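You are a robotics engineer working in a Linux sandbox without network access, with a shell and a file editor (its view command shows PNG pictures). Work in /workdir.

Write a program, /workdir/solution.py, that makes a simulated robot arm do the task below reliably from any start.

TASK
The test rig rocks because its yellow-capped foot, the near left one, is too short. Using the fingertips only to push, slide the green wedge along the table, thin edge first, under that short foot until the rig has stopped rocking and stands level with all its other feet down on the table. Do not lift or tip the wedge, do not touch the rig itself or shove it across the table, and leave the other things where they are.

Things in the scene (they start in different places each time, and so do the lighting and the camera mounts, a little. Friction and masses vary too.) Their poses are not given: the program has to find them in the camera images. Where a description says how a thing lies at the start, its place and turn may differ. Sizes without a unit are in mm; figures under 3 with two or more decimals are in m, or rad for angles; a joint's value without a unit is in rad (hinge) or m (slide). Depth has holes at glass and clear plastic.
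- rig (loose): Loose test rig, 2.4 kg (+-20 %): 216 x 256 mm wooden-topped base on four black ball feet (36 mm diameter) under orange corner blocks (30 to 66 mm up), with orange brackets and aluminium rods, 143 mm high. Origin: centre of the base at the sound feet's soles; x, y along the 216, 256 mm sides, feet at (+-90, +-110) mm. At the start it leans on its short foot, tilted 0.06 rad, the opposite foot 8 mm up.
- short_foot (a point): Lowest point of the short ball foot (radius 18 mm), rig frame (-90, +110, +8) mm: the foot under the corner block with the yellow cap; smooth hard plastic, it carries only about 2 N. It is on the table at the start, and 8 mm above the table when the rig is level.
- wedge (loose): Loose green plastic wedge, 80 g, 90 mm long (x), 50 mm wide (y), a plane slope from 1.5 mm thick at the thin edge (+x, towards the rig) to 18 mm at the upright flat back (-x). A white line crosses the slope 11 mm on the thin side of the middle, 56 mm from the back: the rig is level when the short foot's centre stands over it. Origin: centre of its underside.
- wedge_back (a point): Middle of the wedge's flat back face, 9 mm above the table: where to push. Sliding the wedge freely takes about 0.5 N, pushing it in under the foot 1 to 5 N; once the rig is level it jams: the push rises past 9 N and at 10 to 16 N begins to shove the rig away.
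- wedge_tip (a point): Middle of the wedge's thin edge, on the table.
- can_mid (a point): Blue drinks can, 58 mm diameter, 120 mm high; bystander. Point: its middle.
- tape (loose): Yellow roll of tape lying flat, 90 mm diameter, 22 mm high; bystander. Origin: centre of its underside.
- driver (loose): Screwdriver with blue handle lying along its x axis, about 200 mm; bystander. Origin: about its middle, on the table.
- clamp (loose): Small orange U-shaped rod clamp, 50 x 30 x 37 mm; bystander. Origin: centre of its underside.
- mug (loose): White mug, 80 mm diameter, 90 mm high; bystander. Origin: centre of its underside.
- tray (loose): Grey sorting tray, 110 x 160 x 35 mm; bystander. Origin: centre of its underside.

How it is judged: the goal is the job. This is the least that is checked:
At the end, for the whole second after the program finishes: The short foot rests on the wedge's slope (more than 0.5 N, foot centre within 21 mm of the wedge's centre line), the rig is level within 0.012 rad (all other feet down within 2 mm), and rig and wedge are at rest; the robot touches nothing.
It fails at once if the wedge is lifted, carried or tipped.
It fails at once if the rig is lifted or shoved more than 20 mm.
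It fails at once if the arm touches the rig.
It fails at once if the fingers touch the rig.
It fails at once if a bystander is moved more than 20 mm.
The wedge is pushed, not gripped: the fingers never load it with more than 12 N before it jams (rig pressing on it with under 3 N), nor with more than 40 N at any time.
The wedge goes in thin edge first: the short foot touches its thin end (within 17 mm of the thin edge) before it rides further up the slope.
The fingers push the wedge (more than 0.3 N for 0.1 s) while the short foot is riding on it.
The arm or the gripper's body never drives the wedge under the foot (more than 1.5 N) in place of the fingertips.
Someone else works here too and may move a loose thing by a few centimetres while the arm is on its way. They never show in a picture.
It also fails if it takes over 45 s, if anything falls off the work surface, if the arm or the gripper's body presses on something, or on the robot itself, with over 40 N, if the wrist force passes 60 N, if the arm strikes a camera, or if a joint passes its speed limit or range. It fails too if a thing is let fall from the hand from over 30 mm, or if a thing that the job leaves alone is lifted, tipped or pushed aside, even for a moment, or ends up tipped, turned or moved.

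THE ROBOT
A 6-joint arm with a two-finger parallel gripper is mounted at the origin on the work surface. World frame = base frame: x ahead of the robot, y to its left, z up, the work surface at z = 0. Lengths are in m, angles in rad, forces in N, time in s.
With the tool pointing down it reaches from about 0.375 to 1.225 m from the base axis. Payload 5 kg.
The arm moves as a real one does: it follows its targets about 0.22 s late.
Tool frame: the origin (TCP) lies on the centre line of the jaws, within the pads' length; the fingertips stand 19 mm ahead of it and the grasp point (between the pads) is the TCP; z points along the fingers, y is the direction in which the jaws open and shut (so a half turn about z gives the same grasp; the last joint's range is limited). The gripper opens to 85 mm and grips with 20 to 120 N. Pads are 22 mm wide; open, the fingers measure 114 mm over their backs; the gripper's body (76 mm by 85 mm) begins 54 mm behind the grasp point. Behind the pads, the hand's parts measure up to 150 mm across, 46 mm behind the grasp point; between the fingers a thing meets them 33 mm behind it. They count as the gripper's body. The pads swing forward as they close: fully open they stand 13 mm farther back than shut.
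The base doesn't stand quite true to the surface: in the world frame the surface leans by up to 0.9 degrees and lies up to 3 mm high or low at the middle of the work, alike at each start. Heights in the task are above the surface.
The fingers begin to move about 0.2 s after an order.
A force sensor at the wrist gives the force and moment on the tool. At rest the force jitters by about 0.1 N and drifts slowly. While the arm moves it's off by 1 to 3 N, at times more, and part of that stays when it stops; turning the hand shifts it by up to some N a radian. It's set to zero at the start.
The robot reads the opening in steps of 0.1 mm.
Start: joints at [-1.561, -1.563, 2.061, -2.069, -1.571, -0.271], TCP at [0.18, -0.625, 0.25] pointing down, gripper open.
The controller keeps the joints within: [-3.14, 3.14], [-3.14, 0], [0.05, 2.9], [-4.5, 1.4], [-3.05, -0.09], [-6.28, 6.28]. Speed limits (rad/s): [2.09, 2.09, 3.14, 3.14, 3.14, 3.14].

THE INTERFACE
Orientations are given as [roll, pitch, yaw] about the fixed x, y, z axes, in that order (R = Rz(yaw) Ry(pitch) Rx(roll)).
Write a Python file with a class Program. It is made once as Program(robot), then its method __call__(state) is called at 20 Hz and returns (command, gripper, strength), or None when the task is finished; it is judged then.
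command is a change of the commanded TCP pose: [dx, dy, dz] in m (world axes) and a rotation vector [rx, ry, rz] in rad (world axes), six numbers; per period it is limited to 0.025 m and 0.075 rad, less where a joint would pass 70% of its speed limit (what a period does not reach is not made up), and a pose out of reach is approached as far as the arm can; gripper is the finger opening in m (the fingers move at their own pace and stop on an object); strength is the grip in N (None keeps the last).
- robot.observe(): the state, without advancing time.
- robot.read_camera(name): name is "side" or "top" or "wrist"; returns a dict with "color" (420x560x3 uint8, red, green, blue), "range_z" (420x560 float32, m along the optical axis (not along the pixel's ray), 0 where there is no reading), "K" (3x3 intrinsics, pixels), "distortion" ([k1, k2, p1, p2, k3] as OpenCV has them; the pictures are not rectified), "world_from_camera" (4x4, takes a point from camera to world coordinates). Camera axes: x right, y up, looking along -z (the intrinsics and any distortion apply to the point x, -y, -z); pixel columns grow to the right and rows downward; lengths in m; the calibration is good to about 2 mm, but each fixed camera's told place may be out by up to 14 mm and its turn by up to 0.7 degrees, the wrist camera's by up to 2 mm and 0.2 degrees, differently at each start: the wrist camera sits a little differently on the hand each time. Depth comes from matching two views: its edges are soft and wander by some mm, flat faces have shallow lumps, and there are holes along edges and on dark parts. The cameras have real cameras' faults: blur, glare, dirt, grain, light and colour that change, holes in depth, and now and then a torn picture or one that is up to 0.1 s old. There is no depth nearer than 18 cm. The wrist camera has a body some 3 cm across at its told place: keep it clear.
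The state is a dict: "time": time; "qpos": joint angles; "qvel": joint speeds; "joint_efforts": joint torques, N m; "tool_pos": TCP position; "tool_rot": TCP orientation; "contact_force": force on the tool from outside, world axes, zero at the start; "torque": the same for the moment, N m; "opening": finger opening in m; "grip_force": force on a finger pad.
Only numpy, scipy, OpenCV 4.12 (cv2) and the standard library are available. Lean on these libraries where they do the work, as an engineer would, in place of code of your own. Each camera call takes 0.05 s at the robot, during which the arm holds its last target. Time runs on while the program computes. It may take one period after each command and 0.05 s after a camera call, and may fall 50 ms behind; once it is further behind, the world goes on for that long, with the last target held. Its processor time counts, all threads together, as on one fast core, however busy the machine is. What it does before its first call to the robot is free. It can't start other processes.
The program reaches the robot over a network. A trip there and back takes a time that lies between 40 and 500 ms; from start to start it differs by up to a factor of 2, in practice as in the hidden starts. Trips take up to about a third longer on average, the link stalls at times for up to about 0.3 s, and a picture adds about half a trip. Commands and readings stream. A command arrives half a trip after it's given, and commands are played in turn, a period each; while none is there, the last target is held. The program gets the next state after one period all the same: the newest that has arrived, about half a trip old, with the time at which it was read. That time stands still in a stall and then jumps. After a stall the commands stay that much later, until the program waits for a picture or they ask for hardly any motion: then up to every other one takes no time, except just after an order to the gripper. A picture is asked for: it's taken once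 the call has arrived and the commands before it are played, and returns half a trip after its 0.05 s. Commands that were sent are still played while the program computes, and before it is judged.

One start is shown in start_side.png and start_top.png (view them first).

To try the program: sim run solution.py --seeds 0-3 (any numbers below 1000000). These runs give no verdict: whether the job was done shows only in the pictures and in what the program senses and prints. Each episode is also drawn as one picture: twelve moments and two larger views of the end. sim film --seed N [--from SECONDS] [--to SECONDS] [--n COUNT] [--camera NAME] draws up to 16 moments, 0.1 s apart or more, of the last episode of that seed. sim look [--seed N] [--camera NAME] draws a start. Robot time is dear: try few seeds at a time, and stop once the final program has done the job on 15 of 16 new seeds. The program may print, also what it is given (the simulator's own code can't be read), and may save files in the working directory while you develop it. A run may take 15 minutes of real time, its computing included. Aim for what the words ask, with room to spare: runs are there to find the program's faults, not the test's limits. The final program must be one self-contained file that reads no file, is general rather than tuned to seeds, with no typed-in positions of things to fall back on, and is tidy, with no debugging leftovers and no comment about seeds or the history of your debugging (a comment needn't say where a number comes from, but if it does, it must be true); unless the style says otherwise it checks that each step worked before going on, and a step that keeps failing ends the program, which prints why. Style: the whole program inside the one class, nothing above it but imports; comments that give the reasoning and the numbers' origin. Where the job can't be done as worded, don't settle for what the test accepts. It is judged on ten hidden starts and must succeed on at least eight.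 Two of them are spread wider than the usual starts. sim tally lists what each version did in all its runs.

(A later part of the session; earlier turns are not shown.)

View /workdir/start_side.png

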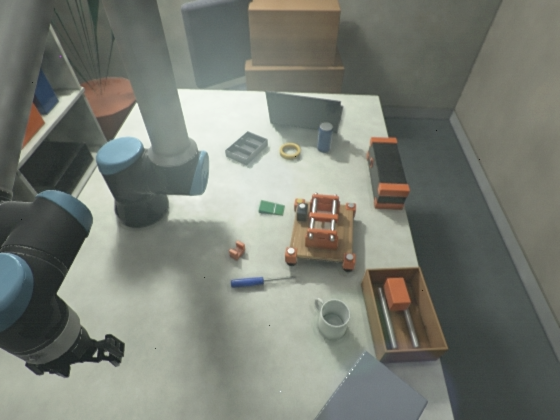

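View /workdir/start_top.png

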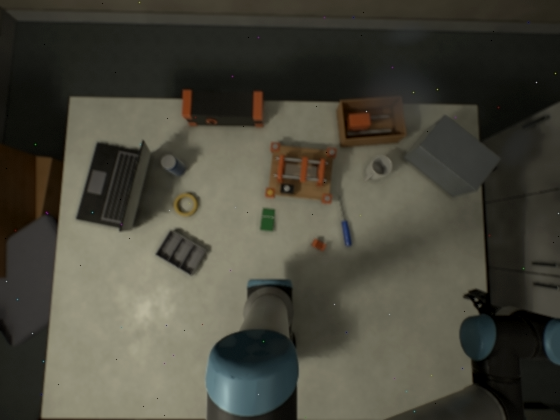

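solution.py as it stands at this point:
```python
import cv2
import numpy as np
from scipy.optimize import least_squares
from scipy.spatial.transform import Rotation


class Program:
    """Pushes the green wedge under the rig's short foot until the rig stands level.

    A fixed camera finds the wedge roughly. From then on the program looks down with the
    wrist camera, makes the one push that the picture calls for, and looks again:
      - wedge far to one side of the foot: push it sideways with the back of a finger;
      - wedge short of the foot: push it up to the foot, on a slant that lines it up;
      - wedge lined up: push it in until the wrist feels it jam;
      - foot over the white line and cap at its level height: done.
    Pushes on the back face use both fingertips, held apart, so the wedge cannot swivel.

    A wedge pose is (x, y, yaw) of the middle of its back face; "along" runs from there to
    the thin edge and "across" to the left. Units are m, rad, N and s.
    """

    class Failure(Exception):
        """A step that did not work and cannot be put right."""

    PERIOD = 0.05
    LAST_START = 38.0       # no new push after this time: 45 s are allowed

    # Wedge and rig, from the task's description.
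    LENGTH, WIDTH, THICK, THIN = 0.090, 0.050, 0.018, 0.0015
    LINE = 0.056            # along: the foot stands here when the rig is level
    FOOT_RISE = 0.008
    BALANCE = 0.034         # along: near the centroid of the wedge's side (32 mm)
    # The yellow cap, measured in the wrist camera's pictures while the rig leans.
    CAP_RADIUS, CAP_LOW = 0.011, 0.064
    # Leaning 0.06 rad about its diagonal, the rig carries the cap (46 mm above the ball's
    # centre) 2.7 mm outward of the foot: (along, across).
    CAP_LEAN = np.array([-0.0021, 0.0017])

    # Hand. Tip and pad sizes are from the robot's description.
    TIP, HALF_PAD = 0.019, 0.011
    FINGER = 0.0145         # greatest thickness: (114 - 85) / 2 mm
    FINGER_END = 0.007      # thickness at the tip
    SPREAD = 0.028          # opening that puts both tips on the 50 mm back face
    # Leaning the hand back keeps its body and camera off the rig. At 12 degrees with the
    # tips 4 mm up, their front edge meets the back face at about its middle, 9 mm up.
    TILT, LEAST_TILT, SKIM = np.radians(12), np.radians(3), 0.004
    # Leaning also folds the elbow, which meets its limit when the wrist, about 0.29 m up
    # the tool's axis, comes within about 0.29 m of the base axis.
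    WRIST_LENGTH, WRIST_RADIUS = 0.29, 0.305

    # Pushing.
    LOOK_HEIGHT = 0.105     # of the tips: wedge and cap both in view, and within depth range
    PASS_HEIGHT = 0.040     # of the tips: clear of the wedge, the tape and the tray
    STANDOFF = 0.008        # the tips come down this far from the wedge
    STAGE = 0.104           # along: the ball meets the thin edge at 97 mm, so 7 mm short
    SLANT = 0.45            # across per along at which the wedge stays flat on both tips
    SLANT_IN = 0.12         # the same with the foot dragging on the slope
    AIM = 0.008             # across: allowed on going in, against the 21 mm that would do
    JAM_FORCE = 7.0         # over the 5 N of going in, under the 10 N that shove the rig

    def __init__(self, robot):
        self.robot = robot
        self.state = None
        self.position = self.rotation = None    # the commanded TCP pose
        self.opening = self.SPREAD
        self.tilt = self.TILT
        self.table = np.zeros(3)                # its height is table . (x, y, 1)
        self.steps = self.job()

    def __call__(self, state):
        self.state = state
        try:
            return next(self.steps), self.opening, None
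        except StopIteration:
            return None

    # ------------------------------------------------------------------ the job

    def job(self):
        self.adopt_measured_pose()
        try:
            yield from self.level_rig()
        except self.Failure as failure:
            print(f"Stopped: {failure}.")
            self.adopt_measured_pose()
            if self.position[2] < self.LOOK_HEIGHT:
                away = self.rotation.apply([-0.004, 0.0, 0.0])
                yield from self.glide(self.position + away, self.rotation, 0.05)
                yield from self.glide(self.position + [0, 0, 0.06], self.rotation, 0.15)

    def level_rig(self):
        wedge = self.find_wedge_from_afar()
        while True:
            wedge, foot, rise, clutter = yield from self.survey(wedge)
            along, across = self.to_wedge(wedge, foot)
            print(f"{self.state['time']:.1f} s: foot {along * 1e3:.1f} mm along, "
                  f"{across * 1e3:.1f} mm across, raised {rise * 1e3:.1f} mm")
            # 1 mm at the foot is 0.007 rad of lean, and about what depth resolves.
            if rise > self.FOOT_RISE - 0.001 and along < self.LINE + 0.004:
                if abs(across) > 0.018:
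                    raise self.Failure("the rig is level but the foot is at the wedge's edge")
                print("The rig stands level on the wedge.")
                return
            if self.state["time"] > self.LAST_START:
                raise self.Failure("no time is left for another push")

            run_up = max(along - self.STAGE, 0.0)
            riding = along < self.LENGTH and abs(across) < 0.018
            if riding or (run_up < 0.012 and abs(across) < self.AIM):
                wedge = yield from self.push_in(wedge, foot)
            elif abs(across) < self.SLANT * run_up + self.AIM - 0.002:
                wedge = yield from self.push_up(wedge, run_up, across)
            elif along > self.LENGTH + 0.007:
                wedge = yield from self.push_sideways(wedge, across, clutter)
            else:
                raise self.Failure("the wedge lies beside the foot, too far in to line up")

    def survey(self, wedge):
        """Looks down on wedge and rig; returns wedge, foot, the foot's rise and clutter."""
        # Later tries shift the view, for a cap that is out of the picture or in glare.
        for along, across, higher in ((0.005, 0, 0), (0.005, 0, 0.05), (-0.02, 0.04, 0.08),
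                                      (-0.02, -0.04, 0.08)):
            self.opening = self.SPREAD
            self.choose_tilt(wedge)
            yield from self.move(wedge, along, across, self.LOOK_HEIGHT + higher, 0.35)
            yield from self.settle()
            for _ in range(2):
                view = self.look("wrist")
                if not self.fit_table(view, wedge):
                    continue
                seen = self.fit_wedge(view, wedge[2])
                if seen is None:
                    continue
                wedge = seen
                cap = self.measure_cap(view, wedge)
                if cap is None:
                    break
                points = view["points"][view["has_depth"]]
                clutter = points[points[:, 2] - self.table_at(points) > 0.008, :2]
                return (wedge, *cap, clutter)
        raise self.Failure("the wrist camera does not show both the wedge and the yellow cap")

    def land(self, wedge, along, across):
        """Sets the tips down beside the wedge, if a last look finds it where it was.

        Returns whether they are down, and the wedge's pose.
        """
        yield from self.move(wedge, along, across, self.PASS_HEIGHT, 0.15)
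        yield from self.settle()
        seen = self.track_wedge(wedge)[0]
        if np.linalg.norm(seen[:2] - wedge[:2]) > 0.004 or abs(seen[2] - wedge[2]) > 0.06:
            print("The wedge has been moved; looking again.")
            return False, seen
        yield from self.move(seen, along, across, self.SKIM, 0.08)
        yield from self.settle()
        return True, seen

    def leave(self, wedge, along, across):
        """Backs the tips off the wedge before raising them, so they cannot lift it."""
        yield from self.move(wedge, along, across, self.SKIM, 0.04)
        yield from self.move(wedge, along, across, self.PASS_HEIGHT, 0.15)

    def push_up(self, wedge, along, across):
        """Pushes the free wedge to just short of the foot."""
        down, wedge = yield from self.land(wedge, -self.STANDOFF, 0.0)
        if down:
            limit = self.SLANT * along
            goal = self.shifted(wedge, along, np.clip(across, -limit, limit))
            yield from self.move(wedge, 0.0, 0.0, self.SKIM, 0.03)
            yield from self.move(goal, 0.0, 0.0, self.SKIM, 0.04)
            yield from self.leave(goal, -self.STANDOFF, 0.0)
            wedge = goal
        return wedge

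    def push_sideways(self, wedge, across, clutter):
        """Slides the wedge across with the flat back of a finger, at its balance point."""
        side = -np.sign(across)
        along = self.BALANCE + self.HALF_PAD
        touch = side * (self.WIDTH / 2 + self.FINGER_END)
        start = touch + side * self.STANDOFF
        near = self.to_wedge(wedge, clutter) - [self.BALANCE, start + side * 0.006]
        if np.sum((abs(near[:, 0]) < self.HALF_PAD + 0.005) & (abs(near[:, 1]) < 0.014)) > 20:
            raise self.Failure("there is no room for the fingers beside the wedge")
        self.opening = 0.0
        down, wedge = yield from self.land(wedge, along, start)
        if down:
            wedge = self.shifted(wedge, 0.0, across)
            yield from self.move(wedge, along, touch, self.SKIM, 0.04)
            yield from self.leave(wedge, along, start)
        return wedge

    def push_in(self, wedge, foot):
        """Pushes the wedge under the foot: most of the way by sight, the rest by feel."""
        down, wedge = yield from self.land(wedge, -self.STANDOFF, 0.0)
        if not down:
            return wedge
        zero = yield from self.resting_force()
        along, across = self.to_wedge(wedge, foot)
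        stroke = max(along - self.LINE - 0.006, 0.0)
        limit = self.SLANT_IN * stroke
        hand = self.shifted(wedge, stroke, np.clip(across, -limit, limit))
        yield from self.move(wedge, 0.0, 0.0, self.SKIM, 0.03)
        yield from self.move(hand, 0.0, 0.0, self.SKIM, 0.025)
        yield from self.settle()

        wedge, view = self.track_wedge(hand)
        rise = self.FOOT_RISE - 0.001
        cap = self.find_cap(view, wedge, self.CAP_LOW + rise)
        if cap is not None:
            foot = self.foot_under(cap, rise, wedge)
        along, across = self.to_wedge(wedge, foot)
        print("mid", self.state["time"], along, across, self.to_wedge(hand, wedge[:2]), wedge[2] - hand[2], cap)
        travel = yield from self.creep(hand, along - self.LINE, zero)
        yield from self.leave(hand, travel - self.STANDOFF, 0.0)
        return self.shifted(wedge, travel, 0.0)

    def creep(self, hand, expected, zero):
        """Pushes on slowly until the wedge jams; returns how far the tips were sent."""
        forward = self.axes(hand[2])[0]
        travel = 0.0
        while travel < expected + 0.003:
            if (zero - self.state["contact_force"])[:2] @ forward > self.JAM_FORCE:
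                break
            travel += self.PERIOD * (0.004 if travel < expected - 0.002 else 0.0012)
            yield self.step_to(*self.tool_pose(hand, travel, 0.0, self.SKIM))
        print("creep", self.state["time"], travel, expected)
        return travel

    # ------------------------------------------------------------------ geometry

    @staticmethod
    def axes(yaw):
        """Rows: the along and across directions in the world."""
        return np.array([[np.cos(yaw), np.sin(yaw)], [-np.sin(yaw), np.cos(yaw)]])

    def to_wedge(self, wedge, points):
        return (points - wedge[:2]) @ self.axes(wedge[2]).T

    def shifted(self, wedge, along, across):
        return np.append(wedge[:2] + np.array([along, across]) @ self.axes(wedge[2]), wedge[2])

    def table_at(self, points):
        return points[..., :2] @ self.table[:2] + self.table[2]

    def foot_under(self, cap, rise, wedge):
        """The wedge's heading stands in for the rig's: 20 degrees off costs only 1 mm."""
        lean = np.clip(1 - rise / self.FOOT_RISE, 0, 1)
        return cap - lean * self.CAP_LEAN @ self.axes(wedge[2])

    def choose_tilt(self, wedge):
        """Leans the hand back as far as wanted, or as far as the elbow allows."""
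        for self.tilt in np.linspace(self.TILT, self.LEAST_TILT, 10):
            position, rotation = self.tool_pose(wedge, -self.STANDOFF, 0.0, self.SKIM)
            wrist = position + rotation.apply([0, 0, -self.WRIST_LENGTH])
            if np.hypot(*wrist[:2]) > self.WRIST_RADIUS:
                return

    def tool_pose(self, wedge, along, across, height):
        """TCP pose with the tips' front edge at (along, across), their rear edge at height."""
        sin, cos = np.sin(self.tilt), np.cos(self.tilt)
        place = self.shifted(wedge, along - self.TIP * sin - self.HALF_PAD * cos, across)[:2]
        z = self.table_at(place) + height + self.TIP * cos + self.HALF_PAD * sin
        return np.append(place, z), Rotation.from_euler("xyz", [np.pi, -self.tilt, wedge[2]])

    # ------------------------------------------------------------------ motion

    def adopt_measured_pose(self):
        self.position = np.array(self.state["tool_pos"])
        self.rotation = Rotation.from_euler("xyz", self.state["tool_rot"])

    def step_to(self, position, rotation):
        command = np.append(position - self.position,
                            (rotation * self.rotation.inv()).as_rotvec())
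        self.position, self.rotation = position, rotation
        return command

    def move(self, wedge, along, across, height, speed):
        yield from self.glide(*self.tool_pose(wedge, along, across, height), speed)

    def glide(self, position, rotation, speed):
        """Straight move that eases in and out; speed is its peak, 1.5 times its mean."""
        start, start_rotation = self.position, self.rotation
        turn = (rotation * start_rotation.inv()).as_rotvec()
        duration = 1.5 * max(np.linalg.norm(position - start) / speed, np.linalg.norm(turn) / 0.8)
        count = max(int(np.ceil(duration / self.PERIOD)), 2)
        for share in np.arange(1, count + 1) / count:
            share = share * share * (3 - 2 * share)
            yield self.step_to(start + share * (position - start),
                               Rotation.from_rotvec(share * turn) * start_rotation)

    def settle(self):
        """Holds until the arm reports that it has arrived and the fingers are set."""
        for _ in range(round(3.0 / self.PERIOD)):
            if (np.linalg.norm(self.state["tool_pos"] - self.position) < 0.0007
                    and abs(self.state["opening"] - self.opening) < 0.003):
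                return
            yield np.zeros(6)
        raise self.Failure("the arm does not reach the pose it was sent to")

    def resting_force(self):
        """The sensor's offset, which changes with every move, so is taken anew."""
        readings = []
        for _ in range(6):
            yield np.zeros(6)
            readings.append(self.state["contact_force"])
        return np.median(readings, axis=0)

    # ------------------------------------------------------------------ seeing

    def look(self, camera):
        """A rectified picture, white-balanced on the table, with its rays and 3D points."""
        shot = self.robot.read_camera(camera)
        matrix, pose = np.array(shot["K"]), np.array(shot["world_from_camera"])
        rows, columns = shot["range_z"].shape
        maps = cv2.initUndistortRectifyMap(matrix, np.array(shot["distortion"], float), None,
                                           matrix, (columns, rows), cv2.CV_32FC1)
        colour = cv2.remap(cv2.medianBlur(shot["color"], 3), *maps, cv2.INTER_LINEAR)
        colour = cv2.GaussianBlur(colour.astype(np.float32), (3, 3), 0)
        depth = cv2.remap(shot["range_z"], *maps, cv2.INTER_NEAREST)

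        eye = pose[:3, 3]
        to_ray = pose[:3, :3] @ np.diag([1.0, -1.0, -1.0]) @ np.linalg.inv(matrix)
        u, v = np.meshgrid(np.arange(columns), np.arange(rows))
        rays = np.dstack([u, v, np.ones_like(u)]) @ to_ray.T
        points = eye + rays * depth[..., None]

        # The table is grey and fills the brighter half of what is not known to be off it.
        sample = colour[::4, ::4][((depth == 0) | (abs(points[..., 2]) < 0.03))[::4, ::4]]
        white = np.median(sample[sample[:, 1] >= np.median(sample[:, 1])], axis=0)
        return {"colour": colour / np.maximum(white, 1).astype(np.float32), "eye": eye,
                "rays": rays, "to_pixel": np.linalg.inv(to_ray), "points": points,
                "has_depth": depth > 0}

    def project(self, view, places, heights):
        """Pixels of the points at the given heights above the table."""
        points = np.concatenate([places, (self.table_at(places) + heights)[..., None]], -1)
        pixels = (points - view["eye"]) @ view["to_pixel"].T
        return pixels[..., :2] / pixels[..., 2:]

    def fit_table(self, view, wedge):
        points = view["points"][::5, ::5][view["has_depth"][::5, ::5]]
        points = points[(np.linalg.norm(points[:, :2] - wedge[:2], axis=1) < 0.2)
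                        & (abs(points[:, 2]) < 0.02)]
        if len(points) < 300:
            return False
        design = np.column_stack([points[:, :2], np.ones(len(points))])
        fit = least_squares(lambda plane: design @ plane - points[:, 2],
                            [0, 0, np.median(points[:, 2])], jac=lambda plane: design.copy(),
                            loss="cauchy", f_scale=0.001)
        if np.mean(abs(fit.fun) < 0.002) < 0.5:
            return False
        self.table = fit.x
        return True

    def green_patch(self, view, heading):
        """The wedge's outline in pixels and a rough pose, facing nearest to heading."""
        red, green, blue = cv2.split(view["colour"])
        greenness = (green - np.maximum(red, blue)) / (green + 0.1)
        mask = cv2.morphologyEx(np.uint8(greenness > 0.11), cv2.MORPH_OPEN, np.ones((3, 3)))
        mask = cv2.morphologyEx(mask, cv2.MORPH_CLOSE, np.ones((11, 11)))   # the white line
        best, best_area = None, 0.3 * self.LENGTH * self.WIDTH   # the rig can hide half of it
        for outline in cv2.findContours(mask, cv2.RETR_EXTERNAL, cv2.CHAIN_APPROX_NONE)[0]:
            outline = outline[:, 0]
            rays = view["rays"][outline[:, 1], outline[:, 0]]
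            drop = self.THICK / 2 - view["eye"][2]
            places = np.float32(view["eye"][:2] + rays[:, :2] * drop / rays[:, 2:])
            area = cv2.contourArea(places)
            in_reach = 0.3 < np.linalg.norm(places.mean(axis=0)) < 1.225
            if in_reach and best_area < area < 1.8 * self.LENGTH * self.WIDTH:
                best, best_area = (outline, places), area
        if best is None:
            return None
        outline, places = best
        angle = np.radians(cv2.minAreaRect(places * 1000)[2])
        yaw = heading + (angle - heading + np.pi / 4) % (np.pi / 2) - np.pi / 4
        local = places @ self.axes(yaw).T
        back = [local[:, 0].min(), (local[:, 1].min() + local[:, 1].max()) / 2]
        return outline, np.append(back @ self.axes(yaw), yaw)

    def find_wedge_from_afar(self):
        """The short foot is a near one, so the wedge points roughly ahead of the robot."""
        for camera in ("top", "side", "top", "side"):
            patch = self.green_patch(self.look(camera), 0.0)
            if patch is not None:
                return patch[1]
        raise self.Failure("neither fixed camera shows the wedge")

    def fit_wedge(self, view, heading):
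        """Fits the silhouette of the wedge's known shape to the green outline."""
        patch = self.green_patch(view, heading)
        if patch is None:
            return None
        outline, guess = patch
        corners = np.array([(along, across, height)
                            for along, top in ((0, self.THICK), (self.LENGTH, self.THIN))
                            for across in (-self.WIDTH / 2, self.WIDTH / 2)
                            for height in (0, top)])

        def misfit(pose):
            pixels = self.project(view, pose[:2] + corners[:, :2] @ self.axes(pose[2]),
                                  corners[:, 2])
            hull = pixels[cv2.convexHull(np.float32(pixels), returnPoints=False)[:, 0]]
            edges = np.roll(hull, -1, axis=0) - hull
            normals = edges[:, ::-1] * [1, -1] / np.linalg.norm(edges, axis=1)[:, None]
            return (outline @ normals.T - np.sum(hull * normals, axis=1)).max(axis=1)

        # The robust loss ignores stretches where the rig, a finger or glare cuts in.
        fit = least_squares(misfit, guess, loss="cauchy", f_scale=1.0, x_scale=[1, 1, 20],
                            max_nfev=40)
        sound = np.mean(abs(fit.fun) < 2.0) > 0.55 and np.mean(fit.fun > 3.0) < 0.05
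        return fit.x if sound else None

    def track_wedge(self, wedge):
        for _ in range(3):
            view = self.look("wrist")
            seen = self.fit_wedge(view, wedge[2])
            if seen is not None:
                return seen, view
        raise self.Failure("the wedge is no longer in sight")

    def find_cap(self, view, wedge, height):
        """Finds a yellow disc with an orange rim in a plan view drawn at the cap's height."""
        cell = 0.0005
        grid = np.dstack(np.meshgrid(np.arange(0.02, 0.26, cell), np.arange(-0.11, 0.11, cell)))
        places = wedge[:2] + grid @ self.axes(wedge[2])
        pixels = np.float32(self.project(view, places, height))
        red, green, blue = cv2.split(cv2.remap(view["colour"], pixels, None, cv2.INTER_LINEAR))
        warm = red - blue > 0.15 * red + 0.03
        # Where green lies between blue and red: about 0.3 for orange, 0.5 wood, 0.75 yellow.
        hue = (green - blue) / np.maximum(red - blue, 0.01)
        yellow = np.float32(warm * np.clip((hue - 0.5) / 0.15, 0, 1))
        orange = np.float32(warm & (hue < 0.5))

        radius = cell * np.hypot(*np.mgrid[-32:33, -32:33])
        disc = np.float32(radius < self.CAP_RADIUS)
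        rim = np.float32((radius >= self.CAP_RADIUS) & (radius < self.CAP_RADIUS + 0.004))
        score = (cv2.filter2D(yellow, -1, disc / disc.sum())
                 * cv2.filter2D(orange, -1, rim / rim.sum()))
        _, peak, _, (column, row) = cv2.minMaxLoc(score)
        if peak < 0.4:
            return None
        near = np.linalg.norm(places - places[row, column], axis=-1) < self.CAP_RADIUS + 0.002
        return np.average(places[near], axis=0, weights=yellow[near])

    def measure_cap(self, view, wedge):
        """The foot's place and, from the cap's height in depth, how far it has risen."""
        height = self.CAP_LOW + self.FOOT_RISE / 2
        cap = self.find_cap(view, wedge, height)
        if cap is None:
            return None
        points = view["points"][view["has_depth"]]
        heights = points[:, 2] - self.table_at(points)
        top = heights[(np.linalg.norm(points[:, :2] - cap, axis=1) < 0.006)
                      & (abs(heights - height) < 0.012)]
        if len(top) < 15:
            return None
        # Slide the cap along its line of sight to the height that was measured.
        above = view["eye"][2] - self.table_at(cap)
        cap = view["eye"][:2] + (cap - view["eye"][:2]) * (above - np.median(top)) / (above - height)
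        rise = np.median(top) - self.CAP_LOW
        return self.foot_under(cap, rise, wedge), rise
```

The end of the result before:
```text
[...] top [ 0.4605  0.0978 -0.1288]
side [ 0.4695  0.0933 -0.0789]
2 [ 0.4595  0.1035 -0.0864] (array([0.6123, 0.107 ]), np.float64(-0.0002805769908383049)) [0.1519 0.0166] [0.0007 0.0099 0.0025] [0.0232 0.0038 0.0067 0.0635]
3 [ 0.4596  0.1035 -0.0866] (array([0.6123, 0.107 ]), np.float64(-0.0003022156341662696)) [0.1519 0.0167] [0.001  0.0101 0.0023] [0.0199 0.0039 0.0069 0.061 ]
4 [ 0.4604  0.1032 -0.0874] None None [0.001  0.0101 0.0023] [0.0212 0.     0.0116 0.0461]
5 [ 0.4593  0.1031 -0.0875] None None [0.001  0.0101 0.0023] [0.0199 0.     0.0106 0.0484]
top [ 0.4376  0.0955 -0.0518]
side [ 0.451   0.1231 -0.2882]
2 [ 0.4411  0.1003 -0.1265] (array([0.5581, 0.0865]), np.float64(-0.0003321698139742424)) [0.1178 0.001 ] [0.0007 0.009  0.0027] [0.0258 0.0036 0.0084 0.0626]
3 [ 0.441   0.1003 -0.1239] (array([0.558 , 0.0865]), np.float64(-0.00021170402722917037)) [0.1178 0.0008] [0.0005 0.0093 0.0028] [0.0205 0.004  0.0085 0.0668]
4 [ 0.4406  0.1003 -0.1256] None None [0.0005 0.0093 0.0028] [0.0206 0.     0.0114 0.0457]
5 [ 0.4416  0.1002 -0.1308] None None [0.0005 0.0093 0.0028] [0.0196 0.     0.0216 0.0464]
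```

```bash
cd /workdir; sed -i 's/cell = 0.0005/cell = 0.001/; s/np.mgrid\[-32:33, -32:33\]/np.mgrid[-16:17, -16:17]/' solution.py
cat > wrap.py <<'E'

import pickle, glob, time as _t
Base = Program
class Program(Base):
    def __init__(s, robot):
        s.tr=[]; s.pics=[]; s.marks=[]
        class Rb:
            def read_camera(_, n):
                c=robot.read_camera(n); s.pics.append((n,c,s.state['time'])); return c
        Base.__init__(s, Rb())
    def __call__(s, st):
        out=Base.__call__(s, st)
        s.tr.append(np.r_[st['time'],st['tool_pos'],s.position,st['contact_force'],st['opening'],st['qpos'][2],st['tool_rot'][2]])
        if out is None:
            n='d/r%03d.pk'%len(glob.glob('d/r*')); 
            import os
            n=n[:-3]+'_%d.pk'%(_t.time()*1000%100000)
            pickle.dump((s.pics,np.array(s.tr),s.table),open(n,'wb')); print(n,'q3max',max(t[11] for t in s.tr),'table',s.table)
        return out
    def find_wedge_from_afar(s):
        w=Base.find_wedge_from_afar(s); print('afar',w.round(4),s.robot and s.state['time']); return w
    def fit_wedge(s,v,h):
        w=Base.fit_wedge(s,v,h); print('  fit',round(s.state['time'],1),None if w is None else w.round(4)); return w
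E
cat > go.sh <<'E'
cat solution.py wrap.py $2 > dev.py; sim run dev.py --seeds $1
E
sh go.sh 3
```

```text
seed 3: ran (19.88 s)
  peaks (forces smoothed over 0.04 s; joint_speed as a share of its limit): {'wrist_N': 3.4, 'joint_speed': 0.41}
  printed:
    afar [ 0.4605  0.0978 -0.1288] 0.0
      fit 4.0 [ 0.4596  0.1033 -0.0841]
    4.0 s: foot 152.2 mm along, 16.3 mm across, raised -0.4 mm
      fit 5.3 [ 0.4596  0.1031 -0.0832]
      fit 10.7 [ 0.508   0.1154 -0.0819]
    10.7 s: foot 105.2 mm along, 0.3 mm across, raised -0.3 mm
      fit 12.1 [ 0.508   0.1152 -0.0865]
      fit 17.2 None
      fit 17.2 None
      fit 17.2 None
    Stopped: the wedge is no longer in sight.
    d/r000_28992.pk q3max 2.7144216359520725 table [0.00205498 0.00927229 0.0017886 ]
seed 3 drawn, picture: /workdir/pics/film_5_3.png
1 run
```

```bash
cd /workdir; cat > show.py <<'E'
import cv2,numpy as np,pickle,sys
P,tr,tab=pickle.load(open(sys.argv[1],'rb'))
ims=[c['color'][...,::-1] for n,c,t in P if n=='wrist']
ims=ims[-9:]
while len(ims)%3: ims.append(ims[0]*0)
cv2.imwrite('m.png',np.vstack([np.hstack(ims[k:k+3]) for k in range(0,len(ims),3)]))
if len(sys.argv)>2:
    np.set_printoptions(precision=2,suppress=True,linewidth=150,threshold=99999)
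    a=tr[(tr[:,0]>float(sys.argv[2]))&(tr[:,0]<float(sys.argv[3]))][::int(sys.argv[4]),:11].copy();a[:,1:7]*=1000;a[:,10]*=1000;print(a)
E
python3 show.py d/r000* 5 18 4
```

View /workdir/m.png

```text
[[  5.03 438.79 104.36  72.   436.99 105.16  64.55  -0.73   0.07  -1.44  27.98]
 [  5.22 437.2  105.03  65.75 436.99 105.16  64.55  -1.73  -0.17  -0.5   27.98]
 [  5.6  436.98 105.15  64.57 436.98 105.13  57.41  -1.48   0.02  -0.23  27.98]
 [  5.82 437.05 105.13  62.79 436.98 105.06  42.72  -1.04   0.07   0.04  27.98]
 [  6.01 437.11 105.09  53.92 436.97 105.01  30.54  -2.32   0.01  -0.76  27.98]
 [  6.22 437.07 105.03  39.78 436.97 105.    28.55  -2.5    0.08  -0.28  27.98]
 [  6.42 436.93 104.98  30.88 436.97 105.    28.55  -1.27   0.47  -0.91  27.98]
 [  6.62 436.92 104.99  28.87 437.97 104.91  28.55  -1.4    0.38  -0.01  27.98]
 [  6.8  436.97 104.99  28.6  442.87 104.51  28.56  -1.57  -0.03  -0.09  27.98]
 [  7.   438.98 104.83  28.56 445.04 104.36  28.56  -1.22   0.06  -0.27  27.98]
 [  7.22 443.23 104.47  28.56 447.17 104.89  28.57  -1.28  -0.08  -0.72  27.98]
 [  7.42 445.25 104.49  28.55 451.62 105.99  28.59  -1.79   0.32  -0.57  27.98]
 [  7.61 447.53 105.01  28.55 457.75 107.52  28.62  -2.11   0.08  -0.13  27.98]
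 [  7.82 451.76 106.05  28.59 464.92 109.3   28.65  -2.16  -0.52   0.13  27.98]
 [  8.01 457.42 107.44  28.61 472.48 111.18  28.69  -1.97  -0.12  -0.24  27.98]
 [  8.22 464.74 109.26  28.65 479.81 113.    28.72  -2.62  -0.03  -0.57  27.98]
 [  8.42 472.22 111.1   28.69 486.26 114.6   28.75  -1.93  -0.42  -0.54  27.98]
 [  8.61 479.16 112.82  28.7  491.19 115.82  28.77  -1.54   0.06  -0.6   27.98]
 [  8.82 485.83 114.48  28.75 493.96 116.51  28.78  -1.82   0.16  -0.67  27.98]
 [  9.02 490.71 115.7   28.76 492.76 116.74  28.78  -1.32   0.01  -0.77  27.98]
 [  9.22 493.45 116.38  28.79 486.81 117.23  28.77  -1.92   0.32  -0.5   27.98]
 [  9.42 491.91 116.74  28.81 486.37 117.27  40.16  -2.11   0.36  -0.22  27.98]
 [  9.61 487.74 117.15  29.16 486.37 117.27  63.22  -1.92  -0.03  -0.59  27.98]
 [  9.81 486.53 117.25  41.22 492.84 116.73  97.28  -1.5    0.27  -0.58  27.98]
 [ 10.   486.76 117.23  59.53 499.32 116.19 129.79  -1.97  -0.02  -2.1   27.98]
 [ 10.22 494.11 116.59  98.04 499.32 116.19 129.79  -1.23  -0.08   0.3   27.98]
 [ 10.42 498.95 116.24 124.55 499.32 116.19 129.79  -2.13  -0.42  -0.38  27.98]
 [ 10.6  499.28 116.2  128.97 499.32 116.19 129.79  -1.48   0.16  -0.28  27.98]
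 [ 11.02 499.3  116.2  129.79 496.56 116.39 116.89  -1.58   0.17  -0.39  27.98]
 [ 11.22 498.81 116.22 126.66 490.89 116.82  90.35  -1.55   0.29   0.88  27.98]
 [ 11.42 496.19 116.42 114.49 486.18 117.16  68.35  -0.92   0.11   0.47  27.98]
 [ 11.61 491.76 116.74  92.8  485.41 117.22  64.74  -1.19   0.4   -0.63  27.98]
 [ 11.82 487.07 117.07  71.85 485.41 117.22  64.74  -1.91   0.02  -1.99  27.98]
 [ 12.02 485.57 117.21  65.77 485.41 117.22  64.74  -1.38   0.09  -0.49  27.98]
 [ 12.41 485.4  117.24  64.77 485.41 117.21  60.49  -1.27  -0.07  -0.3   27.98]
 [ 12.62 485.45 117.2   63.96 485.39 117.18  46.74  -1.18   0.19   0.1   27.98]
 [ 12.82 485.5  117.2   56.7  485.37 117.15  32.99  -1.89  -0.07  -0.21  27.98]
 [ 12.99 485.51 117.16  45.52 485.37 117.14  28.74  -1.     0.48  -0.09  27.98]
 [ 13.22 485.34 117.14  32.76 485.37 117.14  28.74  -2.14   0.03  -0.41  27.98]
 [ 13.42 485.32 117.14  29.34 485.37 117.14  28.74  -1.68   0.04  -0.31  27.98]
 [ 13.62 485.31 117.15  28.8  485.37 117.14  28.74  -1.55   0.05  -0.38  27.98]
 [ 13.81 485.36 117.15  28.76 487.44 116.96  28.75  -1.6    0.04  -0.25  27.98]
 [ 14.02 485.52 117.12  28.74 492.33 116.54  28.75  -1.68   0.32  -0.19  27.98]
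 [ 14.22 488.18 116.9   28.73 493.53 116.44  28.75  -1.81   0.32  -0.35  27.98]
 [ 14.42 491.97 116.56  28.77 494.93 116.35  28.76  -1.47   0.29  -0.    27.98]
 [ 14.62 493.55 116.45  28.76 497.51 116.18  28.76  -1.55   0.11  -0.25  27.98]
 [ 14.81 495.07 116.34  28.75 501.04 115.95  28.77  -2.07   0.02   0.02  27.98]
 [ 14.93 496.56 116.25  28.74 505.27 115.68  28.77  -2.39   0.01   0.06  27.98]
 [ 15.22 500.89 115.97  28.78 509.97 115.37  28.78  -2.04   0.11  -0.08  27.98]
 [ 15.42 502.7  115.85  28.71 514.91 115.05  28.79  -2.58   0.65   0.31  27.98]
 [ 15.62 506.39 115.64  28.65 519.85 114.73  28.79  -3.79   0.65   1.28  27.98]
 [ 15.82 511.09 115.32  28.68 524.55 114.43  28.8   -4.3    0.36   0.56  27.98]
 [ 16.02 515.99 115.    28.68 528.78 114.15  28.81  -3.98  -0.37   0.69  27.98]
 [ 16.22 520.86 114.69  28.7  532.3  113.93  28.81  -3.23   0.12   1.41  27.98]
 [ 16.41 525.25 114.39  28.7  534.89 113.76  28.81  -4.48  -0.03   1.    27.98]
 [ 16.61 529.34 114.12  28.73 536.29 113.67  28.82  -3.75   0.44   1.2   27.98]
 [ 16.81 532.63 113.91  28.74 536.48 113.66  28.82  -3.88   0.38   0.48  27.98]
 [ 17.02 535.01 113.77  28.74 536.48 113.66  28.82  -3.54   0.48   1.16  27.98]
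 [ 17.74 536.32 113.69  28.75 533.06 113.97  28.15  -3.83   0.87   0.85  27.98]
 [ 17.94 536.05 113.71  28.72 532.05 114.05  36.04  -1.26   0.33  -0.17  27.98]]
```

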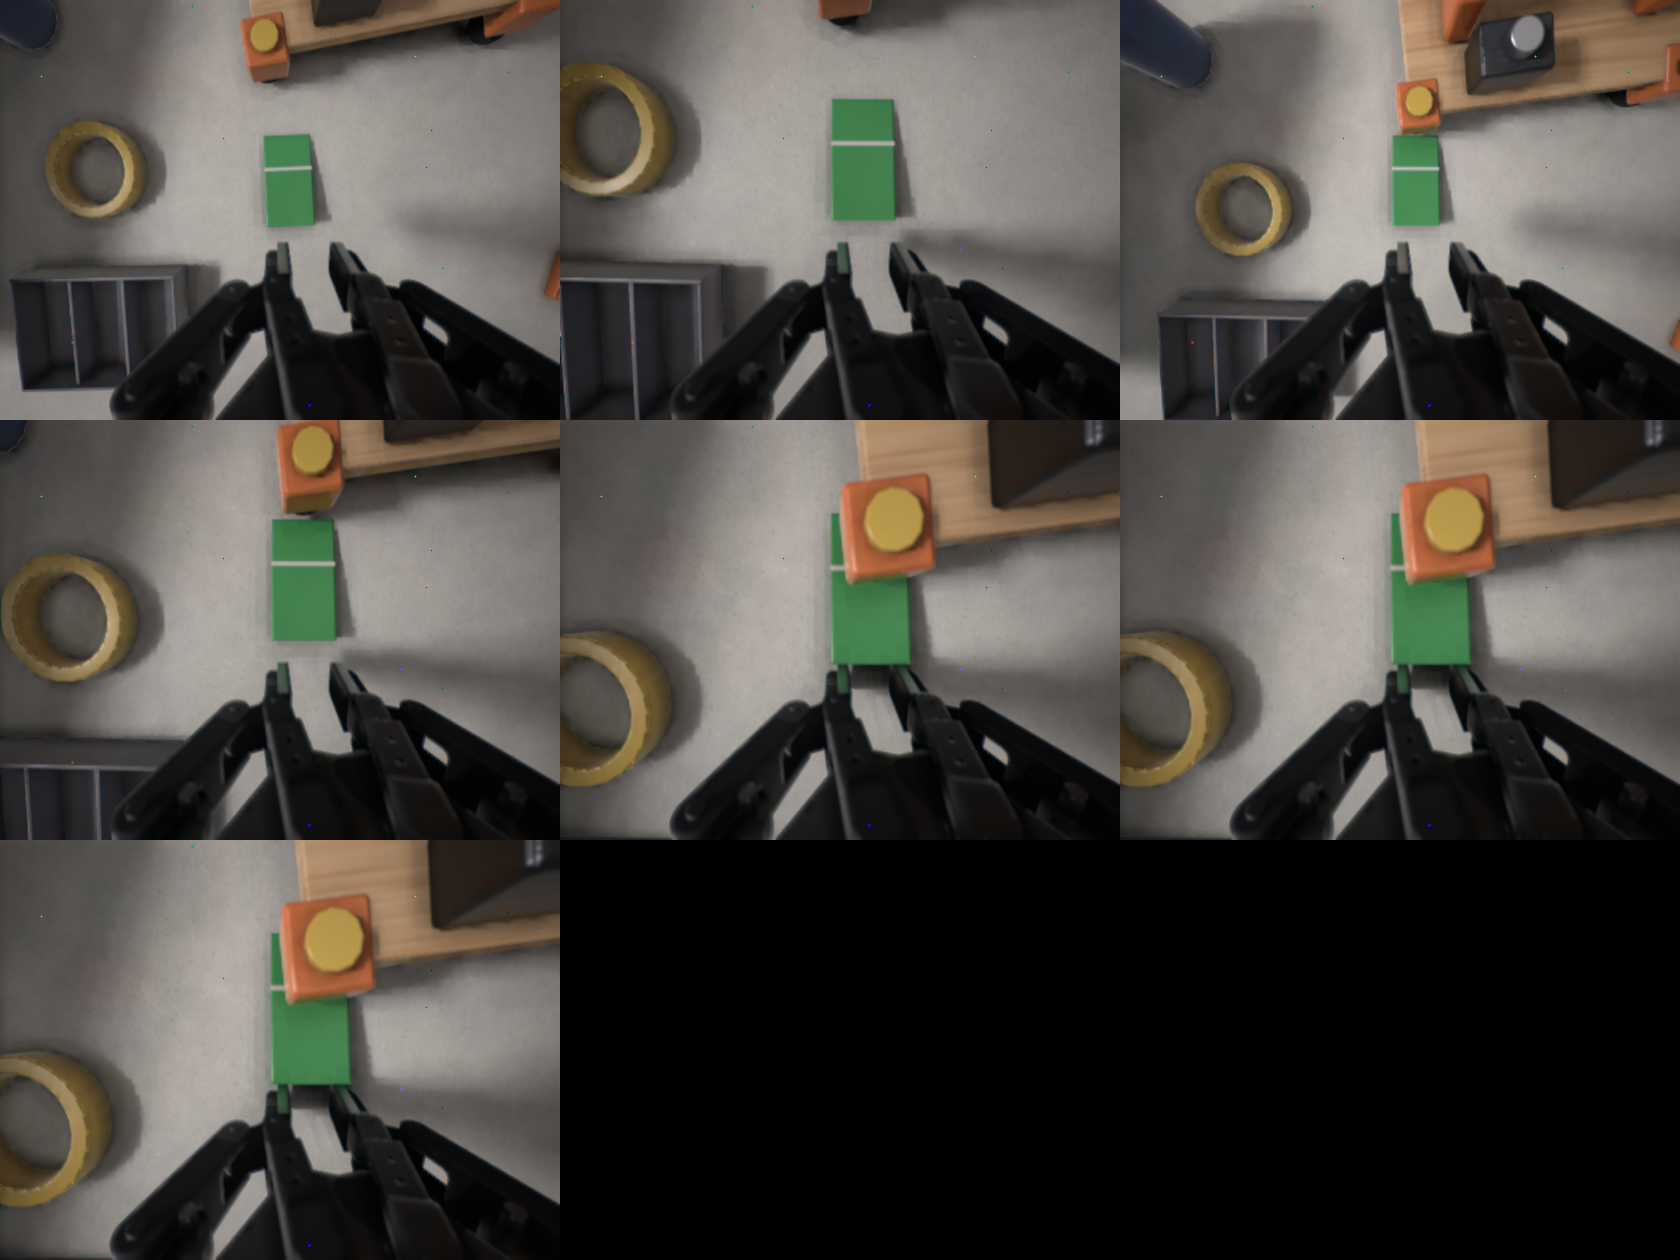

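```bash
cd /workdir; python3 - <<'E'
s=open('solution.py').read()
s=s.replace('''        mask = cv2.morphologyEx(np.uint8(greenness > 0.11), cv2.MORPH_OPEN, np.ones((3, 3)))
''','''        mask = np.uint8((greenness > 0.11) & ~view["fingers"])
        mask = cv2.morphologyEx(mask, cv2.MORPH_OPEN, np.ones((3, 3)))
''')
s=s.replace('''        return {"colour": colour / np.maximum(white, 1).astype(np.float32), "eye": eye,
                "rays": rays, "to_pixel": np.linalg.inv(to_ray), "points": points,
                "has_depth": depth > 0}
''','''        view = {"colour": colour / np.maximum(white, 1).astype(np.float32), "eye": eye,
                "rays": rays, "to_pixel": np.linalg.inv(to_ray), "points": points,
                "has_depth": depth > 0}

        # The pads mirror the wedge's green, so they are blanked, all but their last 7 mm,
        # which the wedge's top edge hides during a push.
        fingers = np.zeros(depth.shape, np.uint8)
        if camera == "wrist":
            half = self.opening / 2 + self.FINGER
            box = [(x, y, z) for x in (-self.HALF_PAD, self.HALF_PAD) for y in (-half, half)
                   for z in (-0.03, self.TIP - 0.007)]
            pixels = self.to_pixels(view, self.position + self.rotation.apply(box))
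            cv2.fillConvexPoly(fingers, cv2.convexHull(np.int32(pixels.round())), 1)
        view["fingers"] = fingers > 0
        return view

    @staticmethod
    def to_pixels(view, points):
        pixels = (points - view["eye"]) @ view["to_pixel"].T
        return pixels[..., :2] / pixels[..., 2:]
''')
s=s.replace('''        points = np.concatenate([places, (self.table_at(places) + heights)[..., None]], -1)
        pixels = (points - view["eye"]) @ view["to_pixel"].T
        return pixels[..., :2] / pixels[..., 2:]
''','''        z = self.table_at(places) + heights
        return self.to_pixels(view, np.concatenate([places, z[..., None]], axis=-1))
''')
s=s.replace('''        outline, guess = patch
''','''        outline, guess = patch
        # Where the green ends at the orange and wooden rig, the edge is not the wedge's own.
        red, green, blue = cv2.split(view["colour"])
        rig = cv2.dilate(np.uint8((red > green) & (red > 1.6 * blue + 0.05)), np.ones((11, 11)))
        outline = outline[rig[outline[:, 1], outline[:, 0]] == 0]
        if len(outline) < 60:
            return None
''')
s=s.replace("where the rig, a finger or glare cuts in","where a finger, shadow or glare cuts in")
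open('solution.py','w').write(s)
E
cat > a3.py <<'E'
import cv2,numpy as np,pickle,sys
from scipy.spatial.transform import Rotation
from solution import Program
np.set_printoptions(precision=4,suppress=True,linewidth=150)
class Rb:
    def read_camera(s,n): return s.c
P,tr,tab=pickle.load(open(sys.argv[1],'rb'));r=Rb();p=Program(r);p.table=tab;ims=[]
for n,c,t in P:
    r.c=c
    if n!='wrist': w=p.green_patch(p.look(n),0)[1];continue
    k=np.searchsorted(tr[:,0],t)-1;p.position=tr[k,4:7];p.opening=tr[k,10];p.rotation=Rotation.from_euler('xyz',[np.pi,-p.TILT,tr[k,12]])
    v=p.look(n);f=p.fit_wedge(v,w[2]);print(t,f);im=c['color'][...,::-1].copy()
    im[v['fingers']]//=2;im[v['fingers'],0]+=60
    o=p.green_patch(v,w[2])
    if o: im[o[0][:,1],o[0][:,0]]=(0,0,255)
    im=cv2.resize(im[:300,170:430],None,fx=2,fy=2,interpolation=cv2.INTER_NEAREST)
    if f is not None:
        w=f;px=p.project(v,w[:2]+np.array([[0,-.025],[0,.025],[.09,.025],[.09,-.025]])@p.axes(w[2]),np.array([.018,.018,.0015,.0015]))
        cv2.polylines(im,[np.int32(((px-[170,0])*2+.5).round())],True,(255,255,0))
    ims.append(im)
ims=ims[-8:]
while len(ims)%4: ims.append(ims[0]*0)
cv2.imwrite('m.png',np.vstack([np.hstack(ims[k:k+4]) for k in range(0,len(ims),4)]))
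E
python3 a3.py d/r000*
```

View /workdir/m.png

```text
3.9833 [ 0.4596  0.1032 -0.0841]
5.275 [ 0.4596  0.1031 -0.0832]
10.6667 [ 0.5082  0.1154 -0.0829]
12.1167 [ 0.508   0.1152 -0.0865]
17.1667 [ 0.5508  0.1121 -0.0877]
17.1667 [ 0.5507  0.1123 -0.0912]
17.1667 [ 0.5507  0.1123 -0.0919]
```

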